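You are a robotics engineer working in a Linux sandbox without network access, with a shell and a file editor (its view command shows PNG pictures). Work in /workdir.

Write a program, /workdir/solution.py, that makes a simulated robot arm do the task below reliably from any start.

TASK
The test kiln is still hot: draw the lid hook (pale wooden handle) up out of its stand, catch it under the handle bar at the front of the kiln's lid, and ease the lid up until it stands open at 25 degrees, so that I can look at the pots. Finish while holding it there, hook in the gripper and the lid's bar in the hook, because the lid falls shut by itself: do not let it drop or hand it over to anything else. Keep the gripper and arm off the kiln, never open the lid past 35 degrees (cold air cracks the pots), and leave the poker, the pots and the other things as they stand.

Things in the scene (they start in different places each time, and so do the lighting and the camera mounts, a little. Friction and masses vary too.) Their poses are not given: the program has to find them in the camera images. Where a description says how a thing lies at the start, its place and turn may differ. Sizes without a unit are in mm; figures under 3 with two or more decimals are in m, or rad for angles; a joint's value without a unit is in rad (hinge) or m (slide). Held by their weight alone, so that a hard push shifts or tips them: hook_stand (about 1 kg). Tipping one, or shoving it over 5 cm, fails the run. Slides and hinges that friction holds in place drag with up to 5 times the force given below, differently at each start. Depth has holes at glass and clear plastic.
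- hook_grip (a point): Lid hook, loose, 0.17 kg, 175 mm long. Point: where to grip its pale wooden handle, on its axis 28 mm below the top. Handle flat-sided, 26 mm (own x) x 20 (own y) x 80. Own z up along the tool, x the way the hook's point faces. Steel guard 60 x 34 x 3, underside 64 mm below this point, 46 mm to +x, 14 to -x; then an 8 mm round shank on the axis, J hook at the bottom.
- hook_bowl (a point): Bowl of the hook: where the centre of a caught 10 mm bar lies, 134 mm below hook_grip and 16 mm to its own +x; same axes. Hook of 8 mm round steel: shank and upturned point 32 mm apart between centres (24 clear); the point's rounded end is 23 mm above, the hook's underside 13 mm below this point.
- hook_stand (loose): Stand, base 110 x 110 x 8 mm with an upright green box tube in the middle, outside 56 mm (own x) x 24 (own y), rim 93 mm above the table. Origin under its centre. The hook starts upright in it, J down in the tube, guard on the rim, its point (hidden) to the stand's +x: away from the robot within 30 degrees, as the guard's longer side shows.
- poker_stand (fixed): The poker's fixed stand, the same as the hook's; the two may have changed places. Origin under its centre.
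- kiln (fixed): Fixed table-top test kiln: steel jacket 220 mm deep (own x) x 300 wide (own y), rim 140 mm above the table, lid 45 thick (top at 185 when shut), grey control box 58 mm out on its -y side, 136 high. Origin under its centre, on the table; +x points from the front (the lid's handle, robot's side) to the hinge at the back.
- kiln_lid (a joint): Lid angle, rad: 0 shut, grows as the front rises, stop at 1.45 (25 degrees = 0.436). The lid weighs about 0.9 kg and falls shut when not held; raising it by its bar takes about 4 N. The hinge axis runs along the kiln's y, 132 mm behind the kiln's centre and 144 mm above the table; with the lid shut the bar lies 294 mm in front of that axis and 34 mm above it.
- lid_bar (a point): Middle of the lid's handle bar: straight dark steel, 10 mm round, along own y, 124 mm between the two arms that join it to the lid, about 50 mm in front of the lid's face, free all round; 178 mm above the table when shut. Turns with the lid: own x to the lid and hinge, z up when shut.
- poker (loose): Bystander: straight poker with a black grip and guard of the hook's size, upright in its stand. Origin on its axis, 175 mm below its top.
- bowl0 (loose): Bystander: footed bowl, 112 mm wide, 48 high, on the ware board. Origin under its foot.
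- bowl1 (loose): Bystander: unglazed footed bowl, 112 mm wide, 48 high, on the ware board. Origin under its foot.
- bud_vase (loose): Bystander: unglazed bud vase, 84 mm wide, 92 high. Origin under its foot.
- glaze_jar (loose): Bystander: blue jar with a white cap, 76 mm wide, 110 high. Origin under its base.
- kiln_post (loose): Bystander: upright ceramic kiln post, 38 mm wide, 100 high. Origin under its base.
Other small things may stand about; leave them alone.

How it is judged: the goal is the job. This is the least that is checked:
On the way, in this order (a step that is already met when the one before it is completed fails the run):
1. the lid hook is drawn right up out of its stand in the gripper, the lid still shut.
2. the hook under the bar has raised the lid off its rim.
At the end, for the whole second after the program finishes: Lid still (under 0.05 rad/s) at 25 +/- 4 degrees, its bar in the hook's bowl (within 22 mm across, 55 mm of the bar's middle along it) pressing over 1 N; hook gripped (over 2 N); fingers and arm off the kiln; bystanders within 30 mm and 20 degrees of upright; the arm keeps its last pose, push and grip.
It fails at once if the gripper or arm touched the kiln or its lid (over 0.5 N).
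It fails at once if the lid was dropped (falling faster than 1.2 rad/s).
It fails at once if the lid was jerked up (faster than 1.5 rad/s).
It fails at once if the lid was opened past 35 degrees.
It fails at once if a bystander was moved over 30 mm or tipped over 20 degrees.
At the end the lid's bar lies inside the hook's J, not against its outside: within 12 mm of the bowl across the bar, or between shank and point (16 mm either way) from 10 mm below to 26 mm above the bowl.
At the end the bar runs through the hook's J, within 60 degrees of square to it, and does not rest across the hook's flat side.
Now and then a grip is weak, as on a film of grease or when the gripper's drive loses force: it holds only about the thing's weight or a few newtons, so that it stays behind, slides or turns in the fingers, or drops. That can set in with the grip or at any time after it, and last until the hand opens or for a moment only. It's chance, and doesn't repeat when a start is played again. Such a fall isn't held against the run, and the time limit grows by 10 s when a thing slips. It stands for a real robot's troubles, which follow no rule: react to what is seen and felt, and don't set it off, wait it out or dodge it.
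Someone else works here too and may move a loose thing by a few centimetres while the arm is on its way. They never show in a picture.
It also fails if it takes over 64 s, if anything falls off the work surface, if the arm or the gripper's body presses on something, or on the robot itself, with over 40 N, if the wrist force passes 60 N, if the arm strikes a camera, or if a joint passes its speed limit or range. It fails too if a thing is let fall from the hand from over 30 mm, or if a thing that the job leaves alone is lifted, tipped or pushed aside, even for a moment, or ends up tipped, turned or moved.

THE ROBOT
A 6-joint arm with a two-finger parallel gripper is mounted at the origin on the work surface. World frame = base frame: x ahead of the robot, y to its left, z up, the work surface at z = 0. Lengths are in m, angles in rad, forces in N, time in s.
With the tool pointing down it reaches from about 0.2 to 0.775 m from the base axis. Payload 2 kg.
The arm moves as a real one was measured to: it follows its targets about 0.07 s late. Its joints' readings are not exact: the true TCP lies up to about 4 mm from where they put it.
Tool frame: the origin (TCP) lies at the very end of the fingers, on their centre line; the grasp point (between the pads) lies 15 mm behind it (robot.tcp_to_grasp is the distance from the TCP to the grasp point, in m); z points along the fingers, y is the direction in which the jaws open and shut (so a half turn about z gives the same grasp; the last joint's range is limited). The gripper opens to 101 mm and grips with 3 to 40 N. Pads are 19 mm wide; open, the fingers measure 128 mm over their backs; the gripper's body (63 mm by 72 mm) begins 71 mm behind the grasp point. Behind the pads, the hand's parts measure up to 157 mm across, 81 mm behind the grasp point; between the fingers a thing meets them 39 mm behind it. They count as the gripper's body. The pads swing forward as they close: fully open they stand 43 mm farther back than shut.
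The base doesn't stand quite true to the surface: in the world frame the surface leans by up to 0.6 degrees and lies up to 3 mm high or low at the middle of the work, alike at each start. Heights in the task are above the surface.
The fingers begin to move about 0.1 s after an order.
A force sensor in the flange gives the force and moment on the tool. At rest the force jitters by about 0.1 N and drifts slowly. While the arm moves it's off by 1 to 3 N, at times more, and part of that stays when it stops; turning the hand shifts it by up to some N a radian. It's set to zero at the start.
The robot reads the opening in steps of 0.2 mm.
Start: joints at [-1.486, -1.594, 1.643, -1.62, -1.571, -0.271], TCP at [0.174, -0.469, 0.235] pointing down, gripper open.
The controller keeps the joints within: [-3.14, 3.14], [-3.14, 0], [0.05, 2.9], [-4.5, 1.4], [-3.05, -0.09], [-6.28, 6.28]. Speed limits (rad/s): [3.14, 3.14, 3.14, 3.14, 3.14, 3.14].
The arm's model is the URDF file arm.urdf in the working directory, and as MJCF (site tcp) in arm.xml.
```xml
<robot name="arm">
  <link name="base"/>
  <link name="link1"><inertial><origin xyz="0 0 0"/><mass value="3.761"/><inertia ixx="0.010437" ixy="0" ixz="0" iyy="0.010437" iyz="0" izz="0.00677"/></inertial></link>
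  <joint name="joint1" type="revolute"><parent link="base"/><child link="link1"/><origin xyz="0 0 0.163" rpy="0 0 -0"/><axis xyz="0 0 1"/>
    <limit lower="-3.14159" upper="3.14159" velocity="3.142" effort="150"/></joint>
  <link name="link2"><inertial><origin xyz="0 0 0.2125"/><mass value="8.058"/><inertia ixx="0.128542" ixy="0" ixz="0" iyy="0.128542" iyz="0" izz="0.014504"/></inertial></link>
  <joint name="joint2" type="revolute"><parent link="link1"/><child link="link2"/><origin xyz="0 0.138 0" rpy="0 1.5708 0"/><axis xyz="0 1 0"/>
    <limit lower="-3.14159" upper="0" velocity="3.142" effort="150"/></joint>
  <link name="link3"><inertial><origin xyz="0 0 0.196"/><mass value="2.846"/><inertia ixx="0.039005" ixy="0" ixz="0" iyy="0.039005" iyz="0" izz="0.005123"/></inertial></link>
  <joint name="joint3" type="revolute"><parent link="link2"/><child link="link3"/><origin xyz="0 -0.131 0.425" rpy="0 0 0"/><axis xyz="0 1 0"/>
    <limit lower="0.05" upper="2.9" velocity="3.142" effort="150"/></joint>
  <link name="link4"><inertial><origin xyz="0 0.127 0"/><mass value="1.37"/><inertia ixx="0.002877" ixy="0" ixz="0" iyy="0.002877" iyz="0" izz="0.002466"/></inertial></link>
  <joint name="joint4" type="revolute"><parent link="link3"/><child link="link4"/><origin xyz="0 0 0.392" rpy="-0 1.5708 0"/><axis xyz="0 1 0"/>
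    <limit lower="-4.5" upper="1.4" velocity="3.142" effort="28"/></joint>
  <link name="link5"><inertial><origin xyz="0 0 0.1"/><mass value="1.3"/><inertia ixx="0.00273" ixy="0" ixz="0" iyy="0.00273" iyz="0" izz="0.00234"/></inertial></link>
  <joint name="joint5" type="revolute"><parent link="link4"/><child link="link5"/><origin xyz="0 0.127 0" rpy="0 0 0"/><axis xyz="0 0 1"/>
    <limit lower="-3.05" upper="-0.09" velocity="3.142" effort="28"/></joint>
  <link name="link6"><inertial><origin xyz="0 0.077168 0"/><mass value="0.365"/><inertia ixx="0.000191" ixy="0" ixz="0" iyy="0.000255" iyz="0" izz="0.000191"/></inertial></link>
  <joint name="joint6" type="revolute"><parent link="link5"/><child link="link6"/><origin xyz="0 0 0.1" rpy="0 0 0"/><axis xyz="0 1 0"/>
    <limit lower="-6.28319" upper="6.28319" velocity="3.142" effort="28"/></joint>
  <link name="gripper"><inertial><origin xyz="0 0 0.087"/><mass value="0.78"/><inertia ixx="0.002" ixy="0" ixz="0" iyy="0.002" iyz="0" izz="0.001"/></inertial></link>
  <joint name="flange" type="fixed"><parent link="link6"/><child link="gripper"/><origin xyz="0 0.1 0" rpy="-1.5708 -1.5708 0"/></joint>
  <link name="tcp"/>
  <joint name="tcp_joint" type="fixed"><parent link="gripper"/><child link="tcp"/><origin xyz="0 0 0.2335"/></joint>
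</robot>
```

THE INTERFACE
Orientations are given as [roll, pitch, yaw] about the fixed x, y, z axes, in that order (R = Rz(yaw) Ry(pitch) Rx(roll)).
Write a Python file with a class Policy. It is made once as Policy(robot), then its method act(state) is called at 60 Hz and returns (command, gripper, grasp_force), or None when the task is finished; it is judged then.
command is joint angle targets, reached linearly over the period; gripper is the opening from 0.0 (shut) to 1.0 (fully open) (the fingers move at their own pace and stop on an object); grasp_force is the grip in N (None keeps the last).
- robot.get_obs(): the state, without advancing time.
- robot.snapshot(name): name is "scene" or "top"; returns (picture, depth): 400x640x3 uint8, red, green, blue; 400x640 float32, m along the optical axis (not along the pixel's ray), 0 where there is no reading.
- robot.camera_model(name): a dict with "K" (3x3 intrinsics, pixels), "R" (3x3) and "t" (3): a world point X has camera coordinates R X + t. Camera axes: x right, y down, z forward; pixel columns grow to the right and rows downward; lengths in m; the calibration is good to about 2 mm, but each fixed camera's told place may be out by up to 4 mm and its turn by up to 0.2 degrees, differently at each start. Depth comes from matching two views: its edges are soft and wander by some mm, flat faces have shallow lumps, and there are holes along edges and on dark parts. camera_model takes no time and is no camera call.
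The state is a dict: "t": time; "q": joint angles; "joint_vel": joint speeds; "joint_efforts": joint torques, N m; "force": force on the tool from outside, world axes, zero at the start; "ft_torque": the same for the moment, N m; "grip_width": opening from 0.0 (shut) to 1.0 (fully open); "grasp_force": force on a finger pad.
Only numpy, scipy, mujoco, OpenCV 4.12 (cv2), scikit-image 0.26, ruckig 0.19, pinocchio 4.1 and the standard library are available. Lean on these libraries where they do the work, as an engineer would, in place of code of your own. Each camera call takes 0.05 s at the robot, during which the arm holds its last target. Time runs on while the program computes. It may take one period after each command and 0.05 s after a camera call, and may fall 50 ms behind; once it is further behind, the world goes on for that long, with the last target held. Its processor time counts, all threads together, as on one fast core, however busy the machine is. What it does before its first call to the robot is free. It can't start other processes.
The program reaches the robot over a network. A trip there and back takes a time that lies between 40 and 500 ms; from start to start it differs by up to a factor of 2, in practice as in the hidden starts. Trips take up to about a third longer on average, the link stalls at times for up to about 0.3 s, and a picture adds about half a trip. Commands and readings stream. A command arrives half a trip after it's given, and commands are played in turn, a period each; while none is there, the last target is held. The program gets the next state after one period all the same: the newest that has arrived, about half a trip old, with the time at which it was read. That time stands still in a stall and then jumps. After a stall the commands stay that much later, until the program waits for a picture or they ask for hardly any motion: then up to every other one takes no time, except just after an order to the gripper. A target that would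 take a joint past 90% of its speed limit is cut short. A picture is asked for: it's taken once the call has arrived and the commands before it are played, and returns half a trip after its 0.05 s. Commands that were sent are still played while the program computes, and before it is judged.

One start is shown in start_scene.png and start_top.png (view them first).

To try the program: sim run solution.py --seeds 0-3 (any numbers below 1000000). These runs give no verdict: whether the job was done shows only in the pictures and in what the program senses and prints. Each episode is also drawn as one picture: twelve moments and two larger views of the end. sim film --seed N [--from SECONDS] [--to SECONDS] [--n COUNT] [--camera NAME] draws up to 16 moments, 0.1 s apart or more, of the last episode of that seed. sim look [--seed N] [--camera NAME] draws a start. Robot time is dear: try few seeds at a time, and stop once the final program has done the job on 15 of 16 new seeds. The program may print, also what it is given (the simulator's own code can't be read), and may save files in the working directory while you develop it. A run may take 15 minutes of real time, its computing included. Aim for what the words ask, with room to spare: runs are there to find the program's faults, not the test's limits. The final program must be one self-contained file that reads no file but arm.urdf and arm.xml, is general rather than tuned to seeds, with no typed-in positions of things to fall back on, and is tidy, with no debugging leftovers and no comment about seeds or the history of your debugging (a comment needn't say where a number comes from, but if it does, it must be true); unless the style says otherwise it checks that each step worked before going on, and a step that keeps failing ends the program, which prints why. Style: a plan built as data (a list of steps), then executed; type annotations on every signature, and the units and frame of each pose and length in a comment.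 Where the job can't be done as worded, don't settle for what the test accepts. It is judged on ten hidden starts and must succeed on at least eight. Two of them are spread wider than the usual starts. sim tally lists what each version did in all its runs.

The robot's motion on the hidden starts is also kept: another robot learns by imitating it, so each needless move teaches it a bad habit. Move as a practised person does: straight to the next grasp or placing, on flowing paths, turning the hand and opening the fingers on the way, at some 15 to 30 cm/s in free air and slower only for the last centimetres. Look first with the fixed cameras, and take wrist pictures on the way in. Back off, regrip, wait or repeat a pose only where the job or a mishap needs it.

View /workdir/start_scene.png

View /workdir/start_top.png

```bash
cd /workdir; ls -la; cat arm.xml; sim --help; sim run --help; sim look --help; nproc
```

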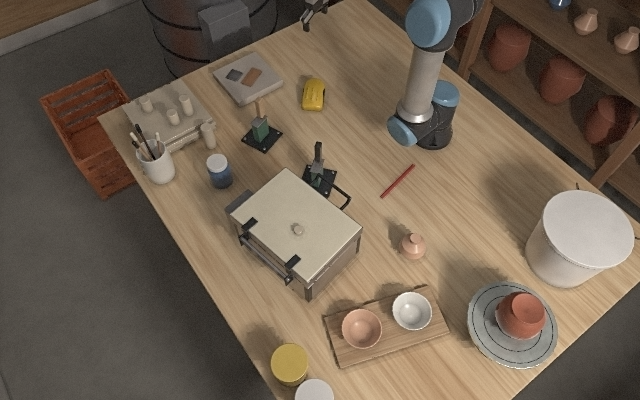

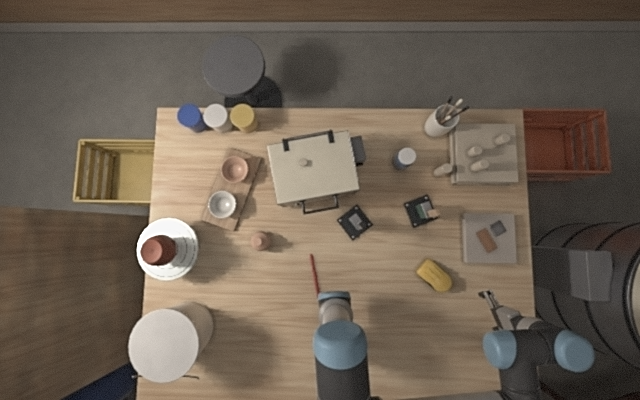

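```text
total 748
drwxr-xr-x  3 agent agent   4096 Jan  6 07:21 .
drwxr-xr-x 23 root  root    4096 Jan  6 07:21 ..
-rw-r--r--  1 agent agent   2854 Jan  1  1970 arm.urdf
-rw-r--r--  1 agent agent   1909 Jan  1  1970 arm.xml
drwxr-xr-x  2 agent agent   4096 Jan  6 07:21 pics
-rw-r--r--  1 agent agent 385567 Jan  1  1970 start_scene.png
-rw-r--r--  1 agent agent 355117 Jan  1  1970 start_top.png
<mujoco model="arm">
  <compiler angle="radian" eulerseq="XYZ"/>
  <worldbody>
    <body name="link1" pos="0 0 0.163" euler="0 0 -0">
      <joint name="joint1" axis="0 0 1" range="-3.14159 3.14159" armature="2.91"/>
      <inertial pos="0 0 0" mass="3.761" fullinertia="0.010437 0.010437 0.00677 0 0 0"/>
      <body name="link2" pos="0 0.138 0" euler="0 1.5708 0">
        <joint name="joint2" axis="0 1 0" range="-3.14159 0" armature="2.91"/>
        <inertial pos="0 0 0.2125" mass="8.058" fullinertia="0.128542 0.128542 0.014504 0 0 0"/>
        <body name="link3" pos="0 -0.131 0.425" euler="0 0 0">
          <joint name="joint3" axis="0 1 0" range="0.05 2.9" armature="2.58"/>
          <inertial pos="0 0 0.196" mass="2.846" fullinertia="0.039005 0.039005 0.005123 0 0 0"/>
          <body name="link4" pos="0 0 0.392" euler="-0 1.5708 0">
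            <joint name="joint4" axis="0 1 0" range="-4.5 1.4" armature="0.302"/>
            <inertial pos="0 0.127 0" mass="1.37" fullinertia="0.002877 0.002877 0.002466 0 0 0"/>
            <body name="link5" pos="0 0.127 0" euler="0 0 0">
              <joint name="joint5" axis="0 0 1" range="-3.05 -0.09" armature="0.297"/>
              <inertial pos="0 0 0.1" mass="1.3" fullinertia="0.00273 0.00273 0.00234 0 0 0"/>
              <body name="link6" pos="0 0 0.1" euler="0 0 0">
                <joint name="joint6" axis="0 1 0" range="-6.28319 6.28319" armature="0.292"/>
                <inertial pos="0 0.077168 0" mass="0.365" fullinertia="0.000191 0.000255 0.000191 0 0 0"/>
                <body name="gripper" pos="0 0.1 0" euler="-1.5708 -1.5708 0">
                  <inertial pos="0 0 0.087" mass="0.78" diaginertia="0.002 0.002 0.001"/>
                  <site name="tcp" pos="0 0 0.2335"/>
                </body>
              </body>
            </body>
          </body>
        </body>
      </body>
    </body>
  </worldbody>
</mujoco>usage: sim [-h] {run,look,film,tally} ...

positional arguments:
  {run,look,film,tally}

options:
  -h, --help            show this help message and exit
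usage: sim run [-h] [--seeds SEEDS] [--film] program

positional arguments:
  program

options:
  -h, --help     show this help message and exit
  --seeds SEEDS
  --film
usage: sim look [-h] [--seed SEED] [--camera CAMERA]

options:
  -h, --help       show this help message and exit
  --seed SEED
  --camera CAMERA
4
```

```bash
cd /workdir; mkdir -p data; cat > cap.py <<'E'
import numpy as np, time, pickle, os
class Policy:
    def __init__(s, robot):
        s.r=robot; s.n=0
        print([a for a in dir(robot) if not a.startswith('_')], robot.tcp_to_grasp)
    def act(s, st):
        d={'st':st}
        for c in ('scene','top'):
            d[c]=[]
            for i in range(2):
                d[c].append(s.r.snapshot(c)); print(c,s.r.get_obs()['t'])
            d[c+'_m']=s.r.camera_model(c)
        n=len(os.listdir('/workdir/data'))
        pickle.dump(d,open(f'/workdir/data/c{n}.pkl','wb'))
        print(n,st,d['top_m'],d['scene_m'])
        return None
E
sim run cap.py --seeds 0-1; ls data pics
```

```text
seed 0: ran (2.09 s)
  peaks (forces smoothed over 0.04 s; joint_speed as a share of its limit): {'wrist_N': 0.02, 'joint_speed': 0.0}
  printed:
    ['IKError', 'camera_model', 'get_obs', 'snapshot', 'tcp_to_grasp'] 0.015
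    scene 0.1417
    scene 0.375
    top 0.575
    top 0.7167
    0 {'t': 0.0, 'q': array([-1.48632 , -1.593912,  1.643448, -1.620288, -1.5708  , -0.271356]), 'joint_vel': array([ 7.63846423e-04, -3.43063055e-04, -1.19719319e-03,  4.11864280e-05,
           -9.77253897e-04,  1.19948853e-04]), 'joint_efforts': array([ 2.04027827e-01, -2.20500037e+01, -2.24827191e+01, -2.38564080e+00,
            1.81683450e-03,  1.88765901e-03]), 'force': array([0., 0., 0.]), 'ft_torque': array([-4.13250330e-05, -5.81456416e-04,  3.51729033e-04]), 'grasp_force': 0.0, 'grip_width': 0.999404761904762} {'K': array([[305.27681329,   0.        , 314.66724267],
           [  0.        , 305.27681329, 196.58579107],
           [  0.        ,   0.        ,   1.        ]]), 'R': array([[ 0.0124838 , -0.99988254,  0.00889106],
           [-0.99368844, -0.0133968 , -0.11137242],
           [ 0.11147845, -0.0074446 , -0.99373897]]), 't': array([0.06595537, 0.53980847, 1.22312639])} {'K': array([[480.56116424,   0.        , 325.45445409],
           [  0.        , 480.56116424, 202.45747987],
           [  0.        ,   0.        ,   1.        ]]), 'R': array([[-7.78937127e-01,  6.27101790e-01,  5.46133548e-04],
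           [ 5.36980638e-01,  6.67444936e-01, -5.15915741e-01],
           [-3.23896199e-01, -4.01572662e-01, -8.56639159e-01]]), 't': array([ 0.36086075, -0.26586603,  1.7844395 ])}
seed 1: ran (2.31 s)
  peaks (forces smoothed over 0.04 s; joint_speed as a share of its limit): {'wrist_N': 0.02, 'joint_speed': 0.0}
  printed:
    ['IKError', 'camera_model', 'get_obs', 'snapshot', 'tcp_to_grasp'] 0.015
    scene 0.1833
    scene 0.4083
    top 0.6833
    top 0.9417
    1 {'t': 0.0, 'q': array([-1.486296, -1.593888,  1.6434  , -1.620324, -1.570788, -0.271284]), 'joint_vel': array([-0.00013984,  0.00029397, -0.00100445,  0.00053068,  0.00153742,
            0.00126019]), 'joint_efforts': array([ 2.05068997e-01, -2.20562997e+01, -2.24803428e+01, -2.38492778e+00,
            7.12240136e-03,  4.43823896e-03]), 'force': array([0., 0., 0.]), 'ft_torque': array([0.00673941, 0.00449268, 0.00253948]), 'grasp_force': 0.0, 'grip_width': 0.999404761904762} {'K': array([[305.27681329,   0.        , 314.66724267],
           [  0.        , 305.27681329, 196.58579107],
           [  0.        ,   0.        ,   1.        ]]), 'R': array([[ 0.01423947, -0.9992482 ,  0.03605933],
           [-0.99325035, -0.01828732, -0.11453961],
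           [ 0.11511293, -0.03418496, -0.99276402]]), 't': array([0.05089529, 0.54430917, 1.20651473])} {'K': array([[480.56116424,   0.        , 325.45445409],
           [  0.        , 480.56116424, 202.45747987],
           [  0.        ,   0.        ,   1.        ]]), 'R': array([[-0.79973614,  0.60015393, -0.01540674],
           [ 0.52269624,  0.6834374 , -0.50960962],
           [-0.29531467, -0.41560627, -0.86026779]]), 't': array([ 0.39644317, -0.27494483,  1.7755759 ])}
2 run
data:
c0.pkl
c1.pkl

pics:
```

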